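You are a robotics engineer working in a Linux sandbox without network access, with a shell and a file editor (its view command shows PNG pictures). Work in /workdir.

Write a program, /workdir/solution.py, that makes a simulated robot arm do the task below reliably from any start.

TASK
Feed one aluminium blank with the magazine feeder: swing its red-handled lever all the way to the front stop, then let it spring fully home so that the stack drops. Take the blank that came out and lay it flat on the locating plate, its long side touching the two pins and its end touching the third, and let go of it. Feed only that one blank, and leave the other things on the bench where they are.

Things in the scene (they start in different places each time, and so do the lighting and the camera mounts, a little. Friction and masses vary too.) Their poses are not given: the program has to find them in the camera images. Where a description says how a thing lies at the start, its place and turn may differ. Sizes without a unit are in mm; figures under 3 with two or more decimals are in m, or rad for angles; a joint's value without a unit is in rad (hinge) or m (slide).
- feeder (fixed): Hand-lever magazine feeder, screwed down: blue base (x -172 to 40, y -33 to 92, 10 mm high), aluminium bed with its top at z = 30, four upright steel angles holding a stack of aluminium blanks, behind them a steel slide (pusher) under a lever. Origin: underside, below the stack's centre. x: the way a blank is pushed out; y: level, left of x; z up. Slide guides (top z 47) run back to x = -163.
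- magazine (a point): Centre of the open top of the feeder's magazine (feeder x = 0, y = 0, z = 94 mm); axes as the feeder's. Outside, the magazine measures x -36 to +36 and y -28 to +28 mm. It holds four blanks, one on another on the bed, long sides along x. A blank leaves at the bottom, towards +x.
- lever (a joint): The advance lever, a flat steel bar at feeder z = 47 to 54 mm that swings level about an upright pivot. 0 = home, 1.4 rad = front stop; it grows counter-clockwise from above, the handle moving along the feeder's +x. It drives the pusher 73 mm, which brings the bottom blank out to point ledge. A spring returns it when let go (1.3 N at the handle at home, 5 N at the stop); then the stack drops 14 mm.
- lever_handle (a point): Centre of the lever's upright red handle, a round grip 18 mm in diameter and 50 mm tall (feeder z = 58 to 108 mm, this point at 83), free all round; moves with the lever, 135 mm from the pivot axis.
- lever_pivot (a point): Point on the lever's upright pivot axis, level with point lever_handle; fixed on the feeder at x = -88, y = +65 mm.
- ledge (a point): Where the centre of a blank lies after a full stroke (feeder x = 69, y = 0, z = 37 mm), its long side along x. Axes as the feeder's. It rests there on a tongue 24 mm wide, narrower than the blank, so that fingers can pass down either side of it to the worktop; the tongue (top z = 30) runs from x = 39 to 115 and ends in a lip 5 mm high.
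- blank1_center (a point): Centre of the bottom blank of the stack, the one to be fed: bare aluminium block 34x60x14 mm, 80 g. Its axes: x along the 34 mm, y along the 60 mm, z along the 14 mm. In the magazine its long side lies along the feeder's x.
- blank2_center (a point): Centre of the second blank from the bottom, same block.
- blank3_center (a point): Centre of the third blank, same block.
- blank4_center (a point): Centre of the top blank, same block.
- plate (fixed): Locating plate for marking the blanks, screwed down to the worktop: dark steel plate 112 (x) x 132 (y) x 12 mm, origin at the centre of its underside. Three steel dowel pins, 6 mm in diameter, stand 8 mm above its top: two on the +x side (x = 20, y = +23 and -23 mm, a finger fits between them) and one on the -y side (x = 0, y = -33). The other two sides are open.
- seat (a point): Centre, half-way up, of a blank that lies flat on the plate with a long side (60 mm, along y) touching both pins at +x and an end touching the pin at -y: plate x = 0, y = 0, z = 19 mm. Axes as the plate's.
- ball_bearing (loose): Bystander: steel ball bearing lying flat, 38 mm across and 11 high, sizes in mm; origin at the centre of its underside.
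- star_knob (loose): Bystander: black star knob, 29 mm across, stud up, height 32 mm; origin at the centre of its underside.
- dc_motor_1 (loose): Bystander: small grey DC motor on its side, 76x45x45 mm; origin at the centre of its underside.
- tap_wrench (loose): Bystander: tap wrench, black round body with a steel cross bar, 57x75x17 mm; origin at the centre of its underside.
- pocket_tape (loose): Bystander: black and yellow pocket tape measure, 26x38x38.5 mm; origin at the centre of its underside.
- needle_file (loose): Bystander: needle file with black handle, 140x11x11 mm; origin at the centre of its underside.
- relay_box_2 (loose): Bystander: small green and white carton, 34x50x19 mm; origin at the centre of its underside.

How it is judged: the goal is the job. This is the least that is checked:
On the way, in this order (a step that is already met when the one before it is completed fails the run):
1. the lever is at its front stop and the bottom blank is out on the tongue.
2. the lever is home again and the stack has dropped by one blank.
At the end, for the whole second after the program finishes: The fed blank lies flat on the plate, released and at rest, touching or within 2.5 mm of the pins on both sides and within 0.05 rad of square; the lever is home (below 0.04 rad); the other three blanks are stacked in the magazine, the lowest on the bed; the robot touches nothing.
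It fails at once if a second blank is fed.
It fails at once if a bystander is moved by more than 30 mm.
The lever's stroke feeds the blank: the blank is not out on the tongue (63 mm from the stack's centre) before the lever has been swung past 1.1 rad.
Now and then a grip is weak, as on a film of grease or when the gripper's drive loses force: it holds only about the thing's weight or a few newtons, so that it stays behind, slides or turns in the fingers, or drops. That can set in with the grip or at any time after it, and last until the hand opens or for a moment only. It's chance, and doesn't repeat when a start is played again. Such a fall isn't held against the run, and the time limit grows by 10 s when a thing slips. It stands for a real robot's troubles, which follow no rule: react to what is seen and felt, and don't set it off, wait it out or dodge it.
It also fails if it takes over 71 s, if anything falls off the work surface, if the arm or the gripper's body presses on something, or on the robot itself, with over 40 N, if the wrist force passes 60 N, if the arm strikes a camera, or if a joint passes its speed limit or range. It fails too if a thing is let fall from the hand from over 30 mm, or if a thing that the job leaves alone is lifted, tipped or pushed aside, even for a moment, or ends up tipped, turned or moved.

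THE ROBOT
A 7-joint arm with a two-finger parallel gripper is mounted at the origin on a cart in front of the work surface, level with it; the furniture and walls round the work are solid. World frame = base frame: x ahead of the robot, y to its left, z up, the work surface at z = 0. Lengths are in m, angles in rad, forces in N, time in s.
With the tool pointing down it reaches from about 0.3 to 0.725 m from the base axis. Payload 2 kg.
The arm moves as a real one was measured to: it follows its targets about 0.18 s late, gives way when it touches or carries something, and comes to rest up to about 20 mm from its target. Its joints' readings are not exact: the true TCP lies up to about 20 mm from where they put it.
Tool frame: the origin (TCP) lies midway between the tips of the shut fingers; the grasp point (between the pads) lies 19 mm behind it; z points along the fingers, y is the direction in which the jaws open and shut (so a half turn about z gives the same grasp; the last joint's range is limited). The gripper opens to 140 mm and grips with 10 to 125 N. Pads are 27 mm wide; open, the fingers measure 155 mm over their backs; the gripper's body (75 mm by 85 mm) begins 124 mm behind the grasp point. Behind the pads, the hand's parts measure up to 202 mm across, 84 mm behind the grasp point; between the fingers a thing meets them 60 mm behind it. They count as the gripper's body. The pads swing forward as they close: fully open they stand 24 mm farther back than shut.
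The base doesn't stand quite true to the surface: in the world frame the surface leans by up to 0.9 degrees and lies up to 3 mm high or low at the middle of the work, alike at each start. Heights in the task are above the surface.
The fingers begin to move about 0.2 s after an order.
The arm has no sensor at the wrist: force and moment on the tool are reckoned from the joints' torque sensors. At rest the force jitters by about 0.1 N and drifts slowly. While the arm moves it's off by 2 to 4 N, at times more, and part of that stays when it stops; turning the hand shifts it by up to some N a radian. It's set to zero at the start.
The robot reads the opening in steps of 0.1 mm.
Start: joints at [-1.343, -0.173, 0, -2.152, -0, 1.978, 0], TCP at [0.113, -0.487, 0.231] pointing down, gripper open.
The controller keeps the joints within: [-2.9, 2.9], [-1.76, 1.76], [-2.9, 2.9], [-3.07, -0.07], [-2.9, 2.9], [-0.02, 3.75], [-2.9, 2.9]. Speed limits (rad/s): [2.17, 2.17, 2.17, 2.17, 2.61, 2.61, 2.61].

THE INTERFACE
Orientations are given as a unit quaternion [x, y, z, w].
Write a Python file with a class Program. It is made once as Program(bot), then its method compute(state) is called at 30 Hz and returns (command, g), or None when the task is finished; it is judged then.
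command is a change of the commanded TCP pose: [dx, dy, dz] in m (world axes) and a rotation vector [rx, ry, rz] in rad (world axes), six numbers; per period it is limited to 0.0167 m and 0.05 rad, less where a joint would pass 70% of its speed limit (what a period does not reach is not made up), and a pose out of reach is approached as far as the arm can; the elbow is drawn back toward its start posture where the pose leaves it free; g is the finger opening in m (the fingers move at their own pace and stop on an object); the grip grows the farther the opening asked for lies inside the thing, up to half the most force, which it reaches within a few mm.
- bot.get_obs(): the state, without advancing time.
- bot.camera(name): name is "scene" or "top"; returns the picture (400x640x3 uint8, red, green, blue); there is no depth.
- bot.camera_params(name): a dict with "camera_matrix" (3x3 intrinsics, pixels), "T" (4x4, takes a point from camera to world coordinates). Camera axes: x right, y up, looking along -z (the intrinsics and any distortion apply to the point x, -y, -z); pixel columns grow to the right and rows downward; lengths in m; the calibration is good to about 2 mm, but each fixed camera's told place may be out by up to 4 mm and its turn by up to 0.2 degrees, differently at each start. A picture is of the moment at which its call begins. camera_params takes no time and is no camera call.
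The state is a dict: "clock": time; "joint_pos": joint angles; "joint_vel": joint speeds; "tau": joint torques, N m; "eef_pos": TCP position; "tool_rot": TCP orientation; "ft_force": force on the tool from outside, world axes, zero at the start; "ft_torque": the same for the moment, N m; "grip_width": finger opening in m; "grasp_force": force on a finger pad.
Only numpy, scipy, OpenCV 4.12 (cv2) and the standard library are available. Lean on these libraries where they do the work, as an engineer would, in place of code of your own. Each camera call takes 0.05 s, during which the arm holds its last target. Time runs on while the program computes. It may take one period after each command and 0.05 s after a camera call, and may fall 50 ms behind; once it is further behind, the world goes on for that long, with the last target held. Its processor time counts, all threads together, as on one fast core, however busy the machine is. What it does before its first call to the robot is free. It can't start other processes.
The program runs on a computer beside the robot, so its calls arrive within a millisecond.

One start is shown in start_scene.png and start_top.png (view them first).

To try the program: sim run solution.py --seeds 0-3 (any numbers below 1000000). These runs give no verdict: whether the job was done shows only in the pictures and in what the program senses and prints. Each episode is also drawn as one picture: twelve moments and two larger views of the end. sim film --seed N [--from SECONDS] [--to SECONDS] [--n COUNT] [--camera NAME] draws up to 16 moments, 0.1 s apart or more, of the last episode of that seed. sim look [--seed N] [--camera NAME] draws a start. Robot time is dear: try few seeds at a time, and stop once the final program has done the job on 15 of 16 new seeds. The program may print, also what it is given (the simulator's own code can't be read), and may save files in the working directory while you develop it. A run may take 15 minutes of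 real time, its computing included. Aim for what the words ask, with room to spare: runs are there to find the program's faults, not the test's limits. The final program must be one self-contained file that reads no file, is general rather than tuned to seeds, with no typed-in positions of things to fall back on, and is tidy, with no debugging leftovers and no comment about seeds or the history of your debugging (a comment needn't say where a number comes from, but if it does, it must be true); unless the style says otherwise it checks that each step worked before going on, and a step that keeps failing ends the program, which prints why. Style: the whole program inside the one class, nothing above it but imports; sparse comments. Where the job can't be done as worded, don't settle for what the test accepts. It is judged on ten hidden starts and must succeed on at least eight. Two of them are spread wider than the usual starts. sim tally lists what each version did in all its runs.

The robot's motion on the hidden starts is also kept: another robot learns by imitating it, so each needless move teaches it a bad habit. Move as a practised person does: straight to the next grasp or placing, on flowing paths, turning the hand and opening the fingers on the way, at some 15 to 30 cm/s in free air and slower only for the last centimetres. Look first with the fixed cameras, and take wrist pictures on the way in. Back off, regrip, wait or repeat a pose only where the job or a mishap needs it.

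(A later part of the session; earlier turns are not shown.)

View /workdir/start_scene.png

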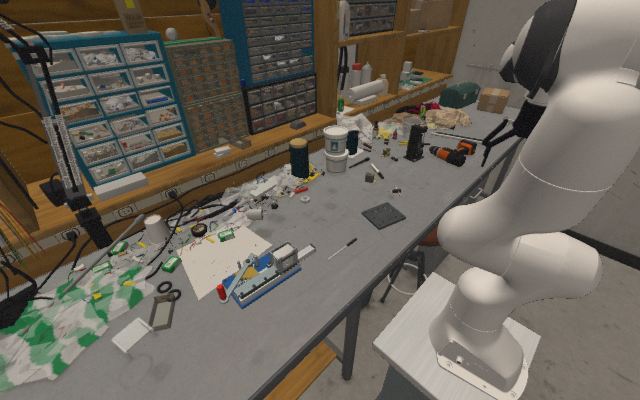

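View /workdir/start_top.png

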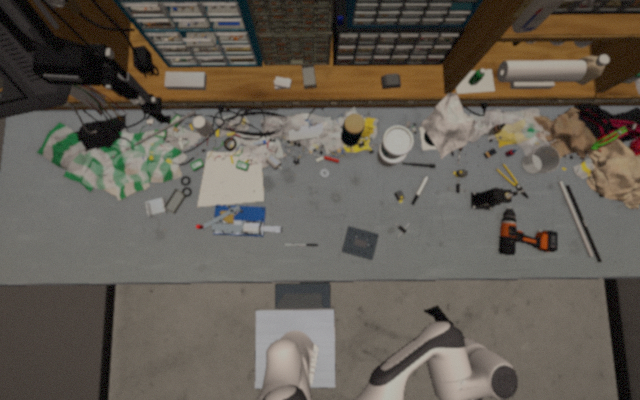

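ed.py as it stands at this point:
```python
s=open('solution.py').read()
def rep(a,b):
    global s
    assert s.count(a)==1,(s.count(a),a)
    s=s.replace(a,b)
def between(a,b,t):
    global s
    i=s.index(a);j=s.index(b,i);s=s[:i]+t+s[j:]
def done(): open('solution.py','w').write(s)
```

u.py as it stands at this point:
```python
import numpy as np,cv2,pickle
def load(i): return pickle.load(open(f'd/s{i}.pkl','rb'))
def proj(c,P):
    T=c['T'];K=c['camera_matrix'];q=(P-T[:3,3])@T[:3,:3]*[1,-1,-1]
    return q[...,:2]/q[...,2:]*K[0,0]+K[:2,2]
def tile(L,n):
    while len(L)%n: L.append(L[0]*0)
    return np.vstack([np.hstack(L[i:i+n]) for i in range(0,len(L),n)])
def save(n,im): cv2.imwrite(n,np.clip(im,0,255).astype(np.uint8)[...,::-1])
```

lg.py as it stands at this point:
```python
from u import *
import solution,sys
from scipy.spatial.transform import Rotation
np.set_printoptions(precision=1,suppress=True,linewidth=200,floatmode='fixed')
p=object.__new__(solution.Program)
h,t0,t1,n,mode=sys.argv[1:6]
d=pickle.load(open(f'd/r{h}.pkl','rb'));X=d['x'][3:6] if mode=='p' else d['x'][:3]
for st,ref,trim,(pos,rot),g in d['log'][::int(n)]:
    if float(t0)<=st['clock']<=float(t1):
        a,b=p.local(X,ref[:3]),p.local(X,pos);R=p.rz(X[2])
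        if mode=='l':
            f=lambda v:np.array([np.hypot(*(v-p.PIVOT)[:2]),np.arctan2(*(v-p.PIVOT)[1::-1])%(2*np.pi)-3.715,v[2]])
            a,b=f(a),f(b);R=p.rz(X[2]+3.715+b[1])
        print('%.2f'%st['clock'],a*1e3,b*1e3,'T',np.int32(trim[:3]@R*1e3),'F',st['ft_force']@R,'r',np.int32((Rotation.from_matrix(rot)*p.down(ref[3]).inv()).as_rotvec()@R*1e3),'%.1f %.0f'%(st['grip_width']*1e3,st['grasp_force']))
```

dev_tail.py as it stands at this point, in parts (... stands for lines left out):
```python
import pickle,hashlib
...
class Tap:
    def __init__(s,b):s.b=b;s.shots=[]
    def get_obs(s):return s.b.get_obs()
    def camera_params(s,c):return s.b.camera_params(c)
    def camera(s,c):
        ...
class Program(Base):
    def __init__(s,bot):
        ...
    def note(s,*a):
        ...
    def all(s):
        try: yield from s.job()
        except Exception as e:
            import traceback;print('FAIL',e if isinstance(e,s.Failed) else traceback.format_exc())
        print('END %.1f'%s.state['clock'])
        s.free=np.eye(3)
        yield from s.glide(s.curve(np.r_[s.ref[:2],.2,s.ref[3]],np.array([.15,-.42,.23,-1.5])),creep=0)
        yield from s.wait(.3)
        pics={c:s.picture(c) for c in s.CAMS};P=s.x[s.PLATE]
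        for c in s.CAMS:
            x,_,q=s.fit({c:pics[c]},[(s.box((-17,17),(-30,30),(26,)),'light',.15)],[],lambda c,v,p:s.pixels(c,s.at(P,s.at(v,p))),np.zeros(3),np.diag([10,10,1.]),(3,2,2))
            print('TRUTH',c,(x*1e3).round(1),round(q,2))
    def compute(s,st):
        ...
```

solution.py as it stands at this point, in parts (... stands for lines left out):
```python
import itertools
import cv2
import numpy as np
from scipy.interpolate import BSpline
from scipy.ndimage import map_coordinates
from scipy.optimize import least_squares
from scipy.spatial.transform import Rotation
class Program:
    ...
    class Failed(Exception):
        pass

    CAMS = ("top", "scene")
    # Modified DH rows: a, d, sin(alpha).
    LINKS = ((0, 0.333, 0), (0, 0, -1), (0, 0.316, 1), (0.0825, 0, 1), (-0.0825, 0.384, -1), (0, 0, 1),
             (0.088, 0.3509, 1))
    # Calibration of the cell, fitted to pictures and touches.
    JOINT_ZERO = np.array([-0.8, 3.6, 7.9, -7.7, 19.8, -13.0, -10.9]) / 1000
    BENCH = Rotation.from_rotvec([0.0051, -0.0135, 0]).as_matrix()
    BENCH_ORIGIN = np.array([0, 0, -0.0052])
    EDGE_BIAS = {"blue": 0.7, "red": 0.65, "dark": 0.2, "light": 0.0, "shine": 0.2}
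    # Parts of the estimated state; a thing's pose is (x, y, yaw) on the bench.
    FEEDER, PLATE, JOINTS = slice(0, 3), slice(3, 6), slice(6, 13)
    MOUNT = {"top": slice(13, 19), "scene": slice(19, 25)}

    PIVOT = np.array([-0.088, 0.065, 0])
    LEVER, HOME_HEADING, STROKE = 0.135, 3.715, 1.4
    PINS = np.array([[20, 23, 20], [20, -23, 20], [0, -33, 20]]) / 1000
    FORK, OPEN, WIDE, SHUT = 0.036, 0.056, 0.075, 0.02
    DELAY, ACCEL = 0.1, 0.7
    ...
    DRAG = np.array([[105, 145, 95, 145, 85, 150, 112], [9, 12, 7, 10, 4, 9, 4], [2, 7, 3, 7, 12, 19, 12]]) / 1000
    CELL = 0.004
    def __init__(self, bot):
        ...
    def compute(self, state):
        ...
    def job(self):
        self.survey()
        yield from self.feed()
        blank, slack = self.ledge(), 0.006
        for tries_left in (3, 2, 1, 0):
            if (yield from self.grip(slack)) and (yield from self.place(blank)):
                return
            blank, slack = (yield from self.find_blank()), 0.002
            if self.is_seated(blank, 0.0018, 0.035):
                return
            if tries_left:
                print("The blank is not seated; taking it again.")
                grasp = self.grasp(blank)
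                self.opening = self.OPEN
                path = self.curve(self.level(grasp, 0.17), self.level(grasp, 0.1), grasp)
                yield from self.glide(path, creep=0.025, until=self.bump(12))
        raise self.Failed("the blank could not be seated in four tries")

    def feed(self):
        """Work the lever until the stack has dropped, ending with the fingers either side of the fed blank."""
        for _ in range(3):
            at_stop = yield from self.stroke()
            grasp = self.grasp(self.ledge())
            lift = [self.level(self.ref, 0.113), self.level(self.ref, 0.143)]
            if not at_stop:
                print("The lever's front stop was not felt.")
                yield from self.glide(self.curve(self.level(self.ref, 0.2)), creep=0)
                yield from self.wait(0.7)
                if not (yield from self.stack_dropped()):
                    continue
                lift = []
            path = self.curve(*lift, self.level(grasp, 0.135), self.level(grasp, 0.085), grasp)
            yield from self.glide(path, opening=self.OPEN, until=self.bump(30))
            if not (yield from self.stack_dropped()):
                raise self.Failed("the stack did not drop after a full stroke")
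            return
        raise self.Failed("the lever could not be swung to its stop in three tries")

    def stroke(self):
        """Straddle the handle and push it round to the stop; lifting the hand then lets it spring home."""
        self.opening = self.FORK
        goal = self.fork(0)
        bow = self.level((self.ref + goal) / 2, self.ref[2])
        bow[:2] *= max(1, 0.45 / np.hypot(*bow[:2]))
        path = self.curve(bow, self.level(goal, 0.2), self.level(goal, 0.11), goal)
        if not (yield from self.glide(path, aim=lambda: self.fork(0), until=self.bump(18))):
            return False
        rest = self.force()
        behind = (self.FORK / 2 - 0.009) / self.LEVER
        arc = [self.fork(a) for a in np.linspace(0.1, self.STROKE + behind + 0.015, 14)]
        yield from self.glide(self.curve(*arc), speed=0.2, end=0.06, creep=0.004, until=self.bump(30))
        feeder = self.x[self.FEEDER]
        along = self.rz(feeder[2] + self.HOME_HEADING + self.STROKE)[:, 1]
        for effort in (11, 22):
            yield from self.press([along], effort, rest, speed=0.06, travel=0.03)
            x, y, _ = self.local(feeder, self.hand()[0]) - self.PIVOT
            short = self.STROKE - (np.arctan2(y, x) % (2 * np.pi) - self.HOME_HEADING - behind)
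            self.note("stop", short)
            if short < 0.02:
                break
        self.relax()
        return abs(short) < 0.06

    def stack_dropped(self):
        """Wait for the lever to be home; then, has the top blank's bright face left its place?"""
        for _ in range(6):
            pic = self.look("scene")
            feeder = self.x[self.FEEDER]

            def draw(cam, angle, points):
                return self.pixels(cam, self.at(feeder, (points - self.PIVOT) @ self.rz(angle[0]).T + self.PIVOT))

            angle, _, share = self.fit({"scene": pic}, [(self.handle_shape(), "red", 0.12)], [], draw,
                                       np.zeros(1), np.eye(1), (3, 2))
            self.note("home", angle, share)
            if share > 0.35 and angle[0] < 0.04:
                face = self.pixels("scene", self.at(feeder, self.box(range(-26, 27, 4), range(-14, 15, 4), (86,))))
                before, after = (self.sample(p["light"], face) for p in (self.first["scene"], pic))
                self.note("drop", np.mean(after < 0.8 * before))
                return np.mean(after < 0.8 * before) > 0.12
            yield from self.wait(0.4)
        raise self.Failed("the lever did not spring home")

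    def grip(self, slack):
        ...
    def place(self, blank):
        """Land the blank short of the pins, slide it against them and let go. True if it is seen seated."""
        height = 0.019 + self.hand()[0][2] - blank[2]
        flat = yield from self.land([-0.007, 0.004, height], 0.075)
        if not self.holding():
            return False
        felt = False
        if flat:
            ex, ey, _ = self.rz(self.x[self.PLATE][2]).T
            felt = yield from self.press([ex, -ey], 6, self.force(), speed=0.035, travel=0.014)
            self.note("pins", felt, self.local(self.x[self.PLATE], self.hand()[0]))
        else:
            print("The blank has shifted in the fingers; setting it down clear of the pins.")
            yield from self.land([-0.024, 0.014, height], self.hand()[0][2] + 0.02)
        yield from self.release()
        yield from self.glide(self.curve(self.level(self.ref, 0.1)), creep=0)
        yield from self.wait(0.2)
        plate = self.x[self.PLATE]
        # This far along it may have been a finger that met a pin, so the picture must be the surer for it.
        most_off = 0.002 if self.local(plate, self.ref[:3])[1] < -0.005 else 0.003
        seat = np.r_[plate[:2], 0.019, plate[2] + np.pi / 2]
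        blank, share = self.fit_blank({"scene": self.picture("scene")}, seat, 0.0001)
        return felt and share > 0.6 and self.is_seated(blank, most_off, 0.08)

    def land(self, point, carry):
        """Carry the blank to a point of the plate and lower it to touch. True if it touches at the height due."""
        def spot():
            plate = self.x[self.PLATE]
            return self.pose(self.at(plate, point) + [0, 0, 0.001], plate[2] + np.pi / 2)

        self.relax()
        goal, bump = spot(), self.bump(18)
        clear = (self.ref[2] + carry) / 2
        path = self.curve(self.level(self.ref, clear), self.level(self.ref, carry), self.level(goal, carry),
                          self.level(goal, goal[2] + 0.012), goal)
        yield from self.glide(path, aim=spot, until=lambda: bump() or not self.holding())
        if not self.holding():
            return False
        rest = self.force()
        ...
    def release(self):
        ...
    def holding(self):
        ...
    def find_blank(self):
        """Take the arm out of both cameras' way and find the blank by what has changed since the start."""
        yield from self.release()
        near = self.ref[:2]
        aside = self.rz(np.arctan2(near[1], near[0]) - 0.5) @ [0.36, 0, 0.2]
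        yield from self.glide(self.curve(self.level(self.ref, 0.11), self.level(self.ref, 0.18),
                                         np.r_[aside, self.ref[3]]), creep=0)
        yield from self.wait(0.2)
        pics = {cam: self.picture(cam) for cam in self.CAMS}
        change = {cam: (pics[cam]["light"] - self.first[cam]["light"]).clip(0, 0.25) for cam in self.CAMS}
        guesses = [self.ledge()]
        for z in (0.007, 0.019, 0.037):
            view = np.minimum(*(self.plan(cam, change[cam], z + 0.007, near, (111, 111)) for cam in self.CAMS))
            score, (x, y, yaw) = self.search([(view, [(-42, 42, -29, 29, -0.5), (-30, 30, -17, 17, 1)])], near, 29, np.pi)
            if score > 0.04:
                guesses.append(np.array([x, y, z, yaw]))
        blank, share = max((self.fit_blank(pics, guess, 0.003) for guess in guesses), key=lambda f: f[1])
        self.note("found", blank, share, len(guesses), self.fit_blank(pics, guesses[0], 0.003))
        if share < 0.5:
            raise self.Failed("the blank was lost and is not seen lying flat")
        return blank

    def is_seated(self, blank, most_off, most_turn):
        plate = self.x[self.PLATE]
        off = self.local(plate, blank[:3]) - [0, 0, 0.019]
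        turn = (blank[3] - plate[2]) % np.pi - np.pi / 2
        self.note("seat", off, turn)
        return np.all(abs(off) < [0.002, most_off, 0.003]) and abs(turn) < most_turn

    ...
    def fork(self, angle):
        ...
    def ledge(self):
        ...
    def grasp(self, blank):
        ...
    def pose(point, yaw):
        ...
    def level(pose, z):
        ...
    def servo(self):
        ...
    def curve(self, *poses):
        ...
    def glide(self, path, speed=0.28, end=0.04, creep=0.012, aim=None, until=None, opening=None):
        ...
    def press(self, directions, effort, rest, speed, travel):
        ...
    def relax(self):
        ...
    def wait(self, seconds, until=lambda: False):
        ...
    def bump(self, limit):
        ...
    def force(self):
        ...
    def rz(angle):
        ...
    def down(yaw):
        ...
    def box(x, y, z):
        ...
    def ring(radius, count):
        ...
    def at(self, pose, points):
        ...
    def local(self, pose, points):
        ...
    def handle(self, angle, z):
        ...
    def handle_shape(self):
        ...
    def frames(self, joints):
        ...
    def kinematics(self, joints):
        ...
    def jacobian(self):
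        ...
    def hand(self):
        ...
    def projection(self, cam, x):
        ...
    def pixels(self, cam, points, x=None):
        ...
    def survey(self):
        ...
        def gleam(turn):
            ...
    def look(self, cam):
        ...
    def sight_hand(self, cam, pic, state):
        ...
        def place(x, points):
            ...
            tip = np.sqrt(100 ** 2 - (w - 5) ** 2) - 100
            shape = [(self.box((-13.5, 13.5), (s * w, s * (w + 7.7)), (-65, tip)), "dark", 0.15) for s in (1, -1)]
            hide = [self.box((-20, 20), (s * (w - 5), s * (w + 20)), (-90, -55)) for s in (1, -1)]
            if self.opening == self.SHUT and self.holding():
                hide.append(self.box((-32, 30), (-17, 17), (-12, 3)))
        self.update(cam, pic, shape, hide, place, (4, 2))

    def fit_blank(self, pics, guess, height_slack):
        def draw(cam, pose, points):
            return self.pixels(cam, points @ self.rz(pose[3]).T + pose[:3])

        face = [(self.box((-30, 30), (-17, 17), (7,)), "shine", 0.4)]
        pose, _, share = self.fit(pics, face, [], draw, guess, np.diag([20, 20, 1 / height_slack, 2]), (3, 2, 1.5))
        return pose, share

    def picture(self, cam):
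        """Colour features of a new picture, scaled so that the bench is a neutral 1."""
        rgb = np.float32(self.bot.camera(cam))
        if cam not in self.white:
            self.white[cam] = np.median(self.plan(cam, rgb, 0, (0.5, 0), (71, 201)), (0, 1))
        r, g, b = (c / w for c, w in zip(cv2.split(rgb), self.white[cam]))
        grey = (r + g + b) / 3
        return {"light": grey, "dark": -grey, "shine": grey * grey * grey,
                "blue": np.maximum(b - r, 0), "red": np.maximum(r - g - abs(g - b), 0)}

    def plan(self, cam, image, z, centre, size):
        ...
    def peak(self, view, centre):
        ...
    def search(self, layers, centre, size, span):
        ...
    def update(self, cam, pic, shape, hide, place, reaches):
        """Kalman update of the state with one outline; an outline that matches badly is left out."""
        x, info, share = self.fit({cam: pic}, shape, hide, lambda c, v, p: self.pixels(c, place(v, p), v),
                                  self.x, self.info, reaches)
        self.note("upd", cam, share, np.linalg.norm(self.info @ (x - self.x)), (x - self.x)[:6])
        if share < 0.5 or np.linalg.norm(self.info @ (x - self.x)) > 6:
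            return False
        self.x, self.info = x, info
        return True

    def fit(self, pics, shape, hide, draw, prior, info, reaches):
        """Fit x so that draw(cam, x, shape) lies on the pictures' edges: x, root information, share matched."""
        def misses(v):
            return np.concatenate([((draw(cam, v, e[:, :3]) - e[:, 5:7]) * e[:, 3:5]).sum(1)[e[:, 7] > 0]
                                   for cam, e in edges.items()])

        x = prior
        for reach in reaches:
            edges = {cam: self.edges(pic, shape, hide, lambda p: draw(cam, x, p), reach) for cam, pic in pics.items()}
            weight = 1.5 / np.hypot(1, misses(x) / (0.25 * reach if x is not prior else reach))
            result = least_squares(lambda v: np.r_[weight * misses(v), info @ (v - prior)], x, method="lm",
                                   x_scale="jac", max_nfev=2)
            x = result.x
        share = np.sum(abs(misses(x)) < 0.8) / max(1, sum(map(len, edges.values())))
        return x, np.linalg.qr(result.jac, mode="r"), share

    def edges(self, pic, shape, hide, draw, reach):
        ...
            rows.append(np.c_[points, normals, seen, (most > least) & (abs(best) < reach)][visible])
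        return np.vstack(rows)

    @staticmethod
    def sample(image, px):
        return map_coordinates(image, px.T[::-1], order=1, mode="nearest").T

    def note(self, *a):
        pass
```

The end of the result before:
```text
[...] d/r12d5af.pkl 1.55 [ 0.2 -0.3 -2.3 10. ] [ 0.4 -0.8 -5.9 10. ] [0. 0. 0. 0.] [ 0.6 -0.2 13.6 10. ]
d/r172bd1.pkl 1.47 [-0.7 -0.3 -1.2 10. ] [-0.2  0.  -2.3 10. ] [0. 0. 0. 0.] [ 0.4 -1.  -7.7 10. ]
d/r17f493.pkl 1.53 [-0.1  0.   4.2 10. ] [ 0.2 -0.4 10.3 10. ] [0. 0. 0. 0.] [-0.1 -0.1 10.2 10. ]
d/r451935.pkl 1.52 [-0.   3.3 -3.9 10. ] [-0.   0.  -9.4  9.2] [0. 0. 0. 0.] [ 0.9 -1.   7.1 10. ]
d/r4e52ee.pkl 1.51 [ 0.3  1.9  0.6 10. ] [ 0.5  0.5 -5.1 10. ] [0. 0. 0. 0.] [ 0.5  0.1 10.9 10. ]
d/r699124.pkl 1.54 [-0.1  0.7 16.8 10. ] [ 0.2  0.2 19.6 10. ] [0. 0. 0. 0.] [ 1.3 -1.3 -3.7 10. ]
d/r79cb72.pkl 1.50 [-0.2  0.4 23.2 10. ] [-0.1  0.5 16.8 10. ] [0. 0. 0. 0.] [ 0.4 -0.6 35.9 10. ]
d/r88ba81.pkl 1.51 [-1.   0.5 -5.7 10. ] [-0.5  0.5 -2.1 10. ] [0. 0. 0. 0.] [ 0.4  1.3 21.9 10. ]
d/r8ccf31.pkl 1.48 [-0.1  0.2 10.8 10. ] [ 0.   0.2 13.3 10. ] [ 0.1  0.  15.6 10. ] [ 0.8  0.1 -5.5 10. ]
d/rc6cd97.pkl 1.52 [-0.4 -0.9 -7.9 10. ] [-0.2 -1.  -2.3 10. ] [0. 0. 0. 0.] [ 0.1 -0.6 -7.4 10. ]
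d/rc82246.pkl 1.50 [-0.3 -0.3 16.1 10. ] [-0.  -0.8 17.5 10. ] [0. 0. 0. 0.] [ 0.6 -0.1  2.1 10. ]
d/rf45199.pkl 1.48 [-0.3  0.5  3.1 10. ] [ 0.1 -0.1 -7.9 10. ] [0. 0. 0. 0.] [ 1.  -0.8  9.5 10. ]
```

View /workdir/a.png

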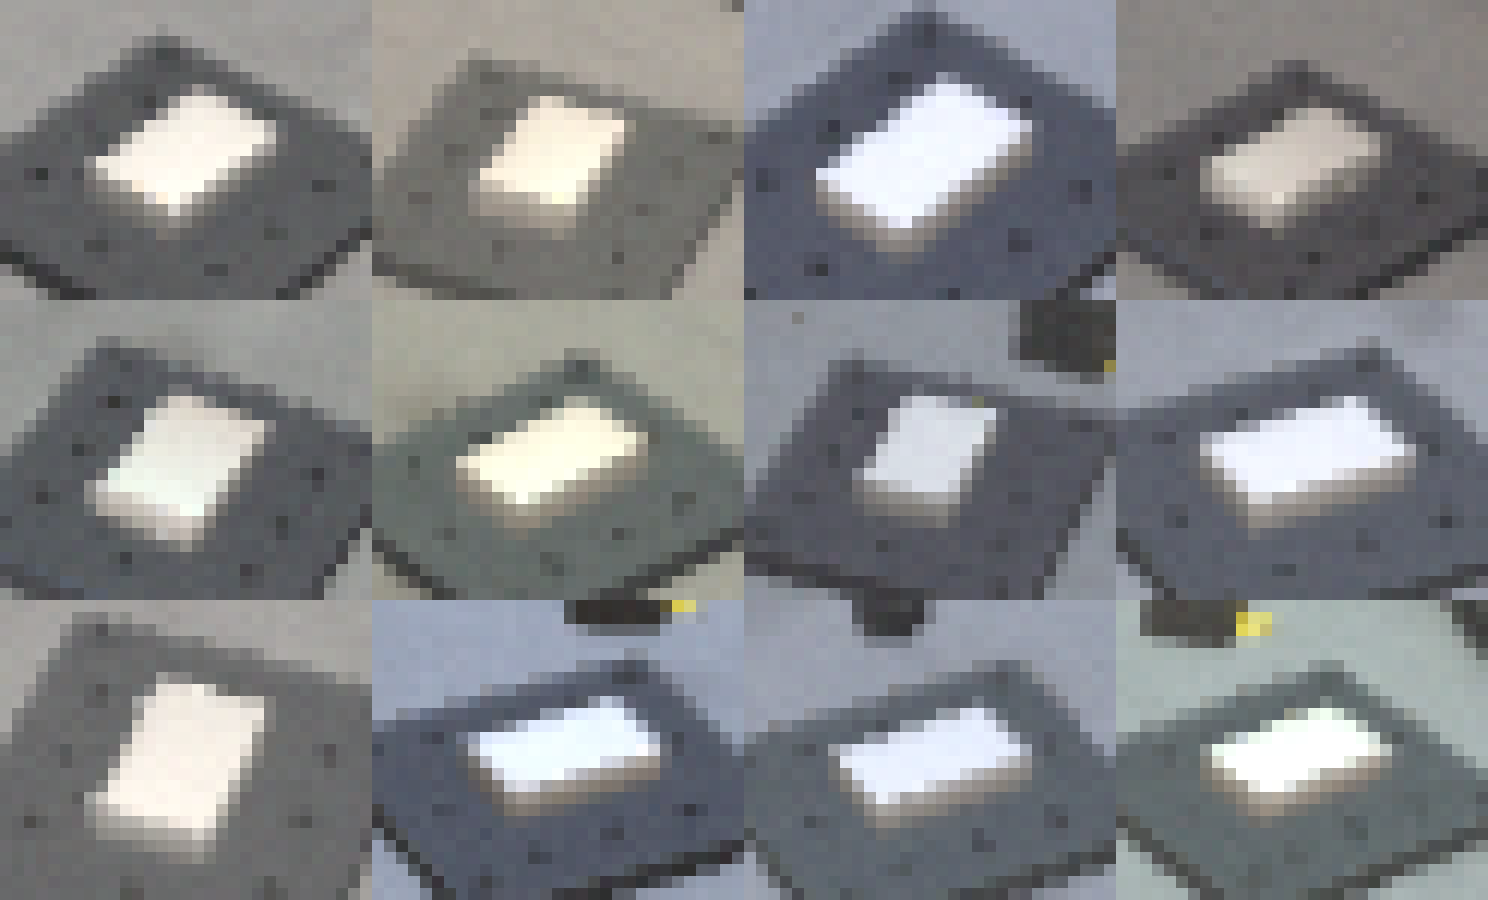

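```bash
cd /workdir; python3 - <<'E'
from ed import *
rep("-13.0, -10.9]","-13.0, -16.0]")
rep(', "shine": grey * grey * grey,\n                "blue"',', "blue"')
rep(', "shine": 0.2}','}')
between('''    def fit_blank(''','''    def picture''','''    def fit_blank(self, pics, guess, height_slack):
        """Fit the blank's top face; from the side, only its far edges, as the near ones merge with its flanks."""
        def draw(cam, pose, points):
            return self.pixels(cam, points @ self.rz(pose[3]).T + pose[:3])

        face = [(self.box((-30, 30), (-17, 17), (7,)), "light", 0.12)]
        hide = {"scene": [self.box((-30, 30), (-17, 17), (-29, -11))]}
        pose, _, share = self.fit(pics, face, hide, draw, guess, np.diag([20, 20, 1 / height_slack, 5]), (3, 2, 1.5))
        return pose, share

''')
rep("self.fit({cam: pic}, shape, hide, lambda","self.fit({cam: pic}, shape, {cam: hide}, lambda")
rep('0.12)], [], draw,','0.12)], {}, draw,')
rep("self.edges(pic, shape, hide, lambda p: draw(cam, x, p), reach) for cam","self.edges(pic, shape, hide.get(cam, []), lambda p: draw(cam, x, p), reach)\n                     for cam")
rep("def is_seated(self, blank, most_off, most_turn)","def is_seated(self, blank)")
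rep("[0.002, most_off, 0.003]) and abs(turn) < most_turn","[0.0018, 0.0018, 0.003]) and abs(turn) < 0.04")
rep("is_seated(blank, 0.0018, 0.035)","is_seated(blank)")
between("        # This far along","        seat = ","")
rep("is_seated(blank, most_off, 0.08)","is_seated(blank)")
rep('''        self.relax()
        self.opening = self.WIDE
''','''        self.relax()
        yield from self.wait(0.12)
        self.opening = self.WIDE
''')
between('''        pics = {cam: self.picture(cam) for cam in self.CAMS}
        change''','''    def is_seated''','''        blank, share = self.locate_blank({cam: self.picture(cam) for cam in self.CAMS}, near)
        self.note("found", blank, share)
        if share < 0.5:
            raise self.Failed("the blank was lost and is not seen lying flat")
        return blank

''')
rep("Take the arm out of both cameras' way and find the blank by what has changed since the start.","Take the arm out of both cameras' way and find the blank.")
rep('''    def fit_blank(''','''    def locate_blank(self, pics, near):
        """Best fit among the ledge and the places that have grown brighter since the start."""
        change = {cam: (pics[cam]["light"] - self.first[cam]["light"]).clip(0, 0.25) for cam in self.CAMS}
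        pattern = [(-42, 42, -29, 29, -0.5), (-30, 30, -17, 17, 1)]
        guesses = [self.ledge()]
        for z in (0.007, 0.019, 0.037):
            view = np.minimum(*(self.plan(cam, change[cam], z + 0.007, near, (111, 111)) for cam in self.CAMS))
            score, (x, y, yaw) = self.search([(view, pattern)], near, 29, np.pi)
            if score > 0.04:
                guesses.append(np.array([x, y, z, yaw]))
        blank, share = max((self.fit_blank(pics, guess, 0.01) for guess in guesses), key=lambda f: f[1])
        on_plate = np.all(abs(self.local(self.x[self.PLATE], blank[:3])[:2]) < [0.056, 0.066])
        on_tongue = np.linalg.norm(blank[:2] - self.ledge()[:2]) < 0.045 and blank[2] > 0.028
        flat = 0.019 if on_plate else 0.037 if on_tongue else 0.007
        if blank[2] < flat + 0.003:
            blank = self.fit_blank(pics, self.level(blank, flat), 0.0001)[0]
        return blank, share

    def fit_blank(''')
done()
t=open('dev_tail.py').read().replace(".15)],[],lambda",".15)],{'scene':[s.box((-17,17),(-30,30),(-10,8))]},lambda").replace("np.diag([10,10,1.])","np.diag([10,10,5.])")
open('dev_tail.py','w').write(t)
E
cat > t2.py <<'E'
from u import *
import solution,glob
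np.set_printoptions(precision=1,suppress=True,linewidth=200)
for f in sorted(glob.glob('d/r*.pkl')):
    p=object.__new__(solution.Program);p.white={}
    d=pickle.load(open(f,'rb'));p.cal=d['cal'];p.x=d['x'];S=d['shots'];P=p.x[3:6]
    class B:camera=lambda s,c:S[k+(c=='scene')][2]
    p.bot=B();k=0;p.first={c:p.picture(c) for c in p.CAMS}
    for k in range(2,len(S)-1):
        if S[k][0]=='top' and S[k][1]['eef_pos'][2]>.17:
            r=[p.locate_blank({c:p.picture(c) for c in p.CAMS},n) for n in(P[:2],p.ledge()[:2])];b,sh=max(r,key=lambda a:a[1])
            print(f,k,p.local(P,b[:3])*1e3,'%.3f'%((b[3]-P[2])%np.pi-np.pi/2),'%.2f %.2f'%(r[0][1],r[1][1]),p.local(p.x[:3],b[:3])*1e3)
E
python3 t2.py
```

```text
d/r12d5af.pkl 8 [ 0.5 -0.5 19. ] -0.003 0.98 0.18 [369.7  -8.1  19. ]
d/r172bd1.pkl 5 [-5.2 -0.1 19. ] 0.011 1.00 0.14 [358.7  25.1  19. ]
d/r172bd1.pkl 10 [ 0.  -0.5 19. ] -0.000 1.00 0.18 [356.5  29.9  19. ]
d/r17f493.pkl 8 [ 0.1 -0.3 19. ] 0.014 1.00 1.00 [ 234.4 -102.    19. ]
d/r451935.pkl 6 [-5.9  0.4 19. ] 0.019 0.97 0.43 [314.7 185.4  19. ]
d/r451935.pkl 11 [ 0.2 -0.3 19. ] -0.010 0.95 0.39 [314.3 191.5  19. ]
d/r451935.pkl 16 [ 0.4 -0.2 19. ] 0.000 0.97 0.30 [314.2 191.6  19. ]
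d/r451935.pkl 21 [ 0.4 -0.1 19. ] 0.001 0.95 0.33 [314.1 191.6  19. ]
d/r451935.pkl 23 [ 0.3 -0.2 19. ] -0.003 0.95 0.41 [314.1 191.6  19. ]
d/r4e52ee.pkl 8 [ 0.5  0.3 19. ] -0.004 1.00 0.32 [356.   18.5  19. ]
d/r4e52ee.pkl 10 [ 0.5  0.3 19. ] -0.004 0.97 0.34 [356.   18.5  19. ]
d/r699124.pkl 8 [ 0.7 -0.6 19. ] 0.019 1.00 0.21 [380.8  72.9  19. ]
d/r79cb72.pkl 5 [112.2 487.   37. ] -0.512 0.74 0.74 [68.   4.6 37. ]
d/r79cb72.pkl 10 [ 0.1 -0.1 19. ] 0.020 1.00 0.26 [550.8 134.   19. ]
d/r88ba81.pkl 5 [ 39.2 318.6  37. ] 0.068 0.43 0.67 [ 68.5 -16.1  37. ]
d/r88ba81.pkl 10 [-0.3  0.7 19. ] -0.001 0.98 0.40 [ 366.9 -132.6   19. ]
d/r8ccf31.pkl 8 [ 0.4  0.2 19. ] 0.008 1.00 1.00 [ 255.  -148.5   19. ]
d/rc6cd97.pkl 8 [-0.  -0.9 19. ] 0.001 1.00 0.40 [327.2 -13.1  19. ]
d/rc82246.pkl 8 [ 0.2 -0.6 19. ] 0.026 0.97 0.15 [289.7 131.7  19. ]
d/rf45199.pkl 5 [-123.   254.9    7. ] 0.360 0.25 1.00 [225.9  34.6   7. ]
d/rf45199.pkl 10 [ 0.4 -0.4 19. ] -0.003 1.00 0.23 [505.6  81.6  19. ]
```

```bash
cd /workdir; cat > t3.py <<'E'
from u import *
import solution
p=object.__new__(solution.Program);L=[]
for h in('88ba81','79cb72'):
    d=pickle.load(open(f'd/r{h}.pkl','rb'));p.cal=d['cal'];p.x=d['x'];S=d['shots']
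    for k in(5,6,8):
        c=S[k][0];pt=p.ledge()[:3] if k<7 else S[k][1]['eef_pos']
        L.append(cv2.resize(cv2.getRectSubPix(S[k][2],(51,41),tuple(np.round(p.pixels(c,pt)))),None,fx=9,fy=9,interpolation=cv2.INTER_CUBIC)*1.3)
save('a.png',tile(L,3))
E
python3 t3.py
```

View /workdir/a.png

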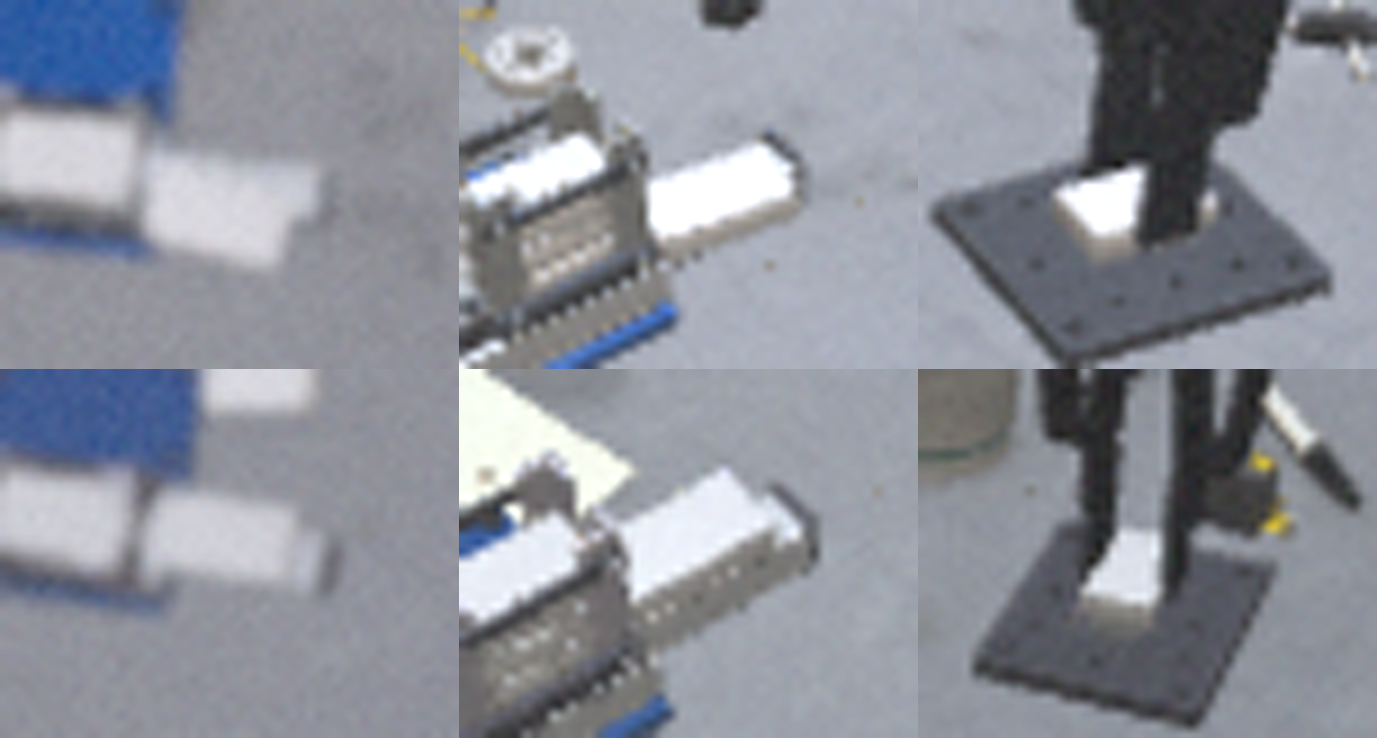

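```bash
cd /workdir; python3 - <<'E'
import ed,re
from ed import *
rep("opening=self.OPEN, until=self.bump(30))","opening=self.OPEN, until=lambda: self.force()[2] > 20)")
rep('''        if share < 0.5:
            raise self.Failed("the blank was lost and is not seen lying flat")
        return blank
''','''        if share >= 0.5:
            return blank
        if np.linalg.norm(near - self.ledge()[:2]) < 0.04:
            return self.ledge()
        raise self.Failed("the blank was lost and is not seen lying flat")
''')
rep('''
    def note(self, *a):
        pass
''','')
ed.s=re.sub(r'\n *self\.note\(.*','',ed.s)
done()
E
cat > inj.py <<'E'

Dev=Program
class Program(Dev):
    t0=None;n=0;limp=True;m=0
    def __init__(s,bot):
        Dev.__init__(s,bot)
        h=hashlib.md5(np.array(s.cal['top']['T']).tobytes()).hexdigest()[:6]
        s.k=['88ba81','f45199','17f493','172bd1','451935'].index(h);print('MODE',['edge','shifted','limp','short','drop'][s.k])
    def grasp(s,b):
        g=Dev.grasp(s,b);s.n+=1
        if s.k==1 and s.n==1:g[:3]-=s.rz(g[3])[:,0]*.011
        return g
    def stroke(s):
        s.m+=1
        if s.k==3 and s.m==1:
            s.STROKE=.6;s.press=lambda *a,**k:iter(());yield from Dev.stroke(s);del s.STROKE,s.press;return False
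        return (yield from Dev.stroke(s))
    def is_seated(s,b):
        s.note('seat',s.local(s.x[3:6],b[:3]),(b[3]-s.x[5])%np.pi-np.pi/2);return Dev.is_seated(s,b)
    def compute(s,st):
        r=Dev.compute(s,st)
        if r is None:return r
        if s.t0 is None and s.opening==s.SHUT and st['grasp_force']>30:
            p=s.hand()[0];b=np.linalg.norm(p[:2]-s.x[3:5])
            if [b<.13,False,True,False,b<.015][s.k]:s.t0=st['clock']
        if s.k==2:
            if s.t0 and s.opening>.04:s.limp=False
            if s.t0 and s.limp:
                s.g=getattr(s,'g',.033)+np.clip((st['grasp_force']-.4)*.0002,-.0003,.00015);return r[0],s.g
        elif s.t0 and st['clock']<s.t0+.25:return r[0],.04
        return r
E
cat solution.py dev_tail.py inj.py > devi.py; sim run devi.py --seeds 7-11
```

```text
seed 7: ran (24.61 s, 0.24 s of it while the program computed)
  peaks (forces smoothed over 0.04 s; joint_speed as a share of its limit): {'wrist_N': 14.33, 'joint_speed': 0.49}
  printed:
    MODE edge
    13.89 seat [-0.0009  0.0415  0.019 ] -0.165 F [-0.  -1.3  0.8] g 74.9 0
    The blank is not seated; taking it again.
    21.16 seat [-0.0003 -0.0006  0.019 ] -0.01 F [-1.4 -1.8 -0.2] g 74.9 0
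    END 21.2
    TRUTH top [ 0.7 -0.1  3.5] 0.93
    TRUTH scene [-0.2 -0.6 -8.4] 1.0
    The blank is seated.
    88ba81 [ 0.6075  0.0654 -1.6833  0.4345 -0.285  -0.3613] [ 0.1 -0.3  0.   0.1  0.1  0.   0. ]
seed 8: ran (31.2 s, 0.25 s of it while the program computed)
  peaks (forces smoothed over 0.04 s; joint_speed as a share of its limit): {'wrist_N': 13.76, 'joint_speed': 0.5}
  printed:
    MODE shifted
    The blank has shifted in the fingers; setting it down clear of the pins.
    19.42 seat [-0.0269  0.0042  0.019 ] -0.017 F [-0.5  2.7  0.5] g 74.9 0
    The blank is not seated; taking it again.
    27.35 seat [ 0.0001 -0.0002  0.019 ] -0.009 F [ 0.8  3.  -0.5] g 74.9 0
    END 27.4
    TRUTH top [ 0.9 -0.5 -1.9] 0.93
    TRUTH scene [  0.1  -0.1 -15.3] 1.0
    The blank is seated.
    f45199 [ 0.4394  0.1272 -1.4606  0.5757 -0.3658 -0.1736] [-0.1  0.1  0.1  0.3  0.1 -0.1 -0. ]
seed 9: ran (39.83 s, 0.26 s of it while the program computed)
  peaks (forces smoothed over 0.04 s; joint_speed as a share of its limit): {'wrist_N': 14.81, 'joint_speed': 0.48}
  printed:
    MODE limp
    17.09 seat [0.1713 0.1222 0.007 ] -0.322 F [-0.9 -2.  -1.7] g 74.9 0
    The blank is not seated; taking it again.
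    23.79 seat [0.1712 0.122  0.007 ] -0.315 F [-0.8 -1.9 -1.7] g 74.9 0
    The blank is not seated; taking it again.
    30.12 seat [0.1711 0.1222 0.007 ] -0.314 F [-0.3 -0.8 -1.5] g 74.9 0
    The blank is not seated; taking it again.
    36.46 seat [0.1712 0.122  0.007 ] -0.327 F [-1.9 -0.9  0.1] g 74.9 0
    FAIL the blank could not be seated in four tries
    END 36.5
    TRUTH top [ 0.5  0.1 25.7] 0.39
    TRUTH scene [ 3.4  0.7 68.1] 0.36
    The blank is seated.
    17f493 [ 0.5964  0.1316 -1.7721  0.4495 -0.0773  0.0064] [ 0.2 -0.3  0.   0.2  0.1  0.1  0. ]
seed 10: ran (22.99 s, 0.24 s of it while the program computed)
  peaks (forces smoothed over 0.04 s; joint_speed as a share of its limit): {'wrist_N': 14.63, 'joint_speed': 0.48}
  printed:
    MODE short
    The lever's front stop was not felt.
    19.07 seat [-0.0002 -0.0001  0.019 ] -0.0 F [-2.2 -0.7  0.1] g 74.9 0
    END 19.1
    TRUTH top [ 0.5 -1.1 -3.8] 1.0
    TRUTH scene [-0.2 -0.  -2.7] 1.0
    The blank is seated.
    172bd1 [ 0.606   0.0757 -1.7168  0.5835 -0.2809  0.3724] [-0.5  0.1 -0.3  0.2  0.4  0.1  0. ]
seed 11: ran (26.63 s, 0.25 s of it while the program computed)
  peaks (forces smoothed over 0.04 s; joint_speed as a share of its limit): {'wrist_N': 14.14, 'joint_speed': 0.5}
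  printed:
    MODE drop
    14.72 seat [-0.0085  0.0006  0.019 ] 0.004 F [ 0.8 -0.3  2.9] g 74.9 0
    The blank is not seated; taking it again.
    22.78 seat [ 0.     -0.0001  0.019 ] -0.009 F [ 1.2 -0.3  0.6] g 74.9 0
    END 22.8
    TRUTH top [ 0.8 -0.8  6. ] 0.89
    TRUTH scene [-0.1  0.4 -3.6] 0.92
    The blank is seated.
    451935 [ 0.4506  0.0006 -1.7624  0.5785 -0.3441 -0.0182] [ 0.1 -0.5  0.3  0.1 -0.   0.1 -0. ]
seed 7 drawn, picture: /workdir/pics/film_38_7.png
seed 8 drawn, picture: /workdir/pics/film_38_8.png
seed 9 drawn, picture: /workdir/pics/film_38_9.png
seed 10 drawn, picture: /workdir/pics/film_38_10.png
seed 11 drawn, picture: /workdir/pics/film_38_11.png
5 run
```

```bash
cd /workdir; python3 lg.py 17f493 9.8 15 4 p;python3 lg.py 17f493 19.5 21.5 4 p; cat > t3.py <<'E'
from u import *
import solution
p=object.__new__(solution.Program);L=[]
d=pickle.load(open(f'd/r17f493.pkl','rb'));p.cal=d['cal'];p.x=d['x'];S=d['shots']
ks=[k for k in range(len(S)) if S[k][1]['eef_pos'][2]>.17]
for k in ks[:4]+ks[-2:]:
    c=S[k][0];pt=p.at(p.x[3:6],[.06,.05,0])
    L.append(cv2.resize(cv2.getRectSubPix(S[k][2],(121,91),tuple(np.round(p.pixels(c,pt)))),None,fx=6,fy=6,interpolation=cv2.INTER_CUBIC)*1.3)
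save('a.png',tile(L,2))
E
python3 t3.py
```

View /workdir/a.png

```text
9.84 [133.3 138.5  33.5] [133.1 139.7  36.0] T [19  6  6] F [-1.9 -1.5 -0.2] r [ 4  0 -7] 56.0 0
9.97 [133.3 138.5  33.5] [133.1 139.8  36.0] T [19  5  5] F [-4.2 -2.0 -1.5] r [ 4  0 -7] 33.7 3
10.11 [133.8 139.9  44.5] [133.7 140.0  36.9] T [19  5  5] F [-2.3 -1.5 -2.7] r [ 4 -1 -7] 29.8 65
10.24 [133.8 139.9  58.9] [135.1 141.0  39.6] T [19  5  5] F [-1.6 -1.3 -3.9] r [ 4 -4 -4] 32.8 18
10.38 [133.4 139.5  66.8] [136.6 141.8  52.2] T [18  4  6] F [ 0.3 -1.6 -3.9] r [ 3 -5 -1] 33.8 4
10.51 [126.0 132.5  70.7] [136.8 141.8  65.4] T [17  4  5] F [-1.2 -0.3 -2.3] r [  3  -7 -11] 34.4 0
10.64 [109.1 116.3  73.4] [131.2 139.4  70.0] T [16  2  5] F [-0.1  0.3 -2.0] r [  1   0 -31] 34.9 0
10.78 [83.8 92.1 74.8] [121.5 126.7  72.0] T [14  1  4] F [ 0.7  0.1 -0.9] r [  0   0 -50] 34.6 0
10.91 [56.9 66.3 75.0] [102.0 102.2  74.4] T [11  0  4] F [ 1.0 -1.2 -1.1] r [ -2   1 -60] 34.4 0
11.04 [32.9 43.3 73.7] [74.1 74.9 75.5] T [9 1 4] F [ 0.7 -2.0 -2.5] r [ -1   2 -57] 33.9 0
11.18 [13.6 24.9 70.6] [45.9 51.2 75.3] T [7 2 4] F [-1.9 -0.7 -0.4] r [  0   0 -45] 33.7 0
11.31 [-0.5 11.3 65.0] [21.9 31.2 73.2] T [7 3 3] F [-0.7 -0.7 -0.8] r [ -4   0 -30] 33.4 0
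11.44 [-7.5  4.6 55.6] [ 3.8 16.8 68.6] T [8 3 3] F [-0.6 -0.6 -0.5] r [ -3  -3 -14] 33.0 0
11.57 [-7.7  4.4 42.1] [-7.3  7.7 60.8] T [9 3 2] F [-0.2 -2.1 -1.6] r [-3 -5  0] 32.7 0
11.71 [-7.0  4.0 32.0] [-13.7   5.2  49.2] T [11  3  2] F [-1.6 -1.2 -1.9] r [-3 -3  0] 32.4 0
11.94 [-7.0  4.0 22.4] [-13.9   4.7  31.2] T [16  3  1] F [-0.4 -2.5 -2.0] r [-3 -1  0] 31.9 0
12.07 [-7.0  4.0 19.8] [-13.1   4.6  26.1] T [19  3  1] F [-0.9 -2.4 -2.1] r [-3 -2 -1] 31.7 0
12.21 [-7.0  4.0 19.8] [-11.7   4.2  21.6] T [21  3  1] F [-0.5 -0.8 -1.3] r [-2 -1 -2] 31.5 0
12.34 [-7.0  4.0 19.8] [-9.4  3.4 19.9] T [22  3  1] F [-0.1 -0.5 -1.0] r [-3  0 -2] 31.2 0
12.47 [-7.0  4.0 19.8] [-8.8  3.6 18.3] T [23  3  1] F [-0.5 -0.7 -0.1] r [-2  2 -1] 30.8 0
12.61 [-7.0  4.0 19.8] [-9.3  3.8 16.3] T [24  3  1] F [-0.0 -1.3 -0.5] r [-1  5 -1] 30.5 0
12.74 [-7.0  4.0 19.8] [-8.6  3.9 14.2] T [25  3  1] F [-0.3 -1.9 -0.3] r [0 4 0] 30.2 0
12.88 [-7.0  4.0 19.8] [-7.8  3.9 12.3] T [25  3  1] F [ 1.2 -2.4  1.2] r [0 3 0] 29.8 0
13.01 [-7.0  4.0 19.8] [-6.2  3.7 12.3] T [25  3  1] F [-3.0 -1.7  3.1] r [0 0 0] 29.5 1
13.14 [-7.0  4.0 19.8] [-6.0  3.6 12.3] T [25  3  1] F [-6.4  0.6  8.2] r [2 0 0] 29.3 4
13.28 [-7.0  4.0 19.8] [-5.7  3.4 12.3] T [25  3  1] F [-5.5  1.9  6.4] r [ 4 -1  0] 29.7 4
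13.41 [-7.0  4.0 19.8] [-4.7  2.4 12.3] T [25  3  1] F [-4.0  1.2  3.3] r [ 5 -1  0] 30.4 2
13.54 [-7.0  4.0 19.8] [-1.8 -1.5 12.3] T [25  3  1] F [-6.1  4.0  7.4] r [ 4 -3 -1] 30.9 4
13.68 [-7.0  4.0 19.8] [ 0.9 -4.1 12.3] T [25  3  1] F [-4.9  3.8  3.6] r [ 3 -4  0] 31.5 3
13.81 [ 2.8 -6.2 12.3] [ 3.3 -6.2 12.3] T [25  3  1] F [-5.3  2.7 -1.2] r [5 0 1] 32.2 2
13.94 [ 2.8 -6.2 12.3] [ 5.4 -5.9 12.3] T [24  3  1] F [-1.1 -2.5 -2.6] r [5 0 3] 32.7 0
14.07 [ 2.8 -6.2 12.3] [ 5.8 -3.8 12.3] T [23  3  1] F [-0.3 -1.9 -2.4] r [5 0 8] 33.1 0
14.21 [ 2.8 -6.2 16.9] [ 5.7 -4.4 12.3] T [22  2  1] F [ 0.0 -1.7 -2.8] r [4 0 9] 63.8 0
14.34 [ 2.8 -6.2 34.1] [ 6.1 -5.9 13.1] T [20  1  1] F [ 0.5 -1.5 -4.8] r [ 1 -1 10] 74.9 0
14.47 [ 2.8 -6.2 60.0] [ 7.6 -6.6 23.2] T [19  2  3] F [-0.0 -2.6 -5.0] r [ 0 -1  8] 74.9 0
14.61 [ 2.8 -6.2 80.5] [ 9.5 -6.4 47.9] T [16  2  4] F [ 0.9 -1.4 -2.8] r [2 0 6] 74.9 0
14.74 [ 2.8 -6.2 94.5] [ 8.4 -6.3 73.9] T [14  2  3] F [-1.0 -0.9 -0.6] r [ 1 -3  5] 74.9 0
14.88 [  2.8  -6.2 100.0] [ 4.9 -5.6 91.2] T [12  2  2] F [-1.5  0.2 -0.4] r [ 1 -6  5] 74.9 0
19.56 [170.6 120.3  56.9] [172.5 119.0  89.2] T [19  1  3] F [-0.3 -1.0 -0.8] r [ 2  9 -3] 56.0 0
19.69 [170.6 120.3  39.5] [171.1 119.1  61.3] T [19  2  6] F [-1.3 -0.4 -2.5] r [ 1 11 -3] 56.0 0
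19.82 [170.6 120.3  28.8] [171.0 119.5  43.3] T [19  2  8] F [-0.4 -1.8 -1.7] r [ 0  8 -2] 56.0 0
19.96 [170.6 120.3  23.1] [170.4 119.7  33.0] T [19  2  9] F [-1.8 -0.8 -2.6] r [ 0  6 -1] 56.0 0
20.09 [170.6 120.3  17.8] [170.6 119.9  27.9] T [19  2  8] F [-1.4 -0.9 -1.7] r [-1  3  0] 56.0 0
20.23 [170.6 120.3  12.5] [171.7 119.9  27.6] T [19  3  6] F [-3.8 -0.5  5.4] r [-2  0  0] 56.0 4
20.36 [171.7 119.9  27.6] [171.7 119.9  27.5] T [18  3  2] F [-5.3 -0.3 14.4] r [-4  0  0] 56.0 9
20.49 [171.7 119.9  27.6] [171.9 119.9  28.0] T [18  3  0] F [-2.0 -0.4 -0.6] r [-5 -1  1] 56.0 1
20.62 [171.7 119.9  27.6] [169.0 120.8  29.5] T [19  2 -2] F [-1.3 -1.0 -2.3] r [-4  6 -1] 25.3 0
20.76 [169.0 120.2  29.2] [168.8 118.2  27.8] T [19  3 -1] F [ 0.5 -1.8 -1.3] r [-6  7 -4] 20.0 0
20.89 [169.0 120.2  29.2] [169.3 117.9  26.4] T [19  4  0] F [ 0.3 -1.9 -0.6] r [-7  2 -4] 20.0 0
21.02 [169.0 120.2  29.2] [169.1 119.0  26.0] T [19  4  0] F [ 0.2 -1.9 -0.7] r [-5  2 -5] 25.9 0
21.16 [169.0 120.2  33.8] [177.6 117.0  27.0] T [17  5  1] F [ 7.2 -2.6 -9.6] r [ -5 -21  -7] 58.8 4
21.29 [169.0 120.2  51.0] [173.8 116.9  28.3] T [14  7  2] F [-2.0 -1.7 -4.1] r [ -2 -10 -10] 74.9 0
21.43 [169.0 120.2  80.0] [173.0 121.6  40.5] T [13  7  4] F [-0.6  0.1 -3.4] r [  1 -10  -4] 74.9 0
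```

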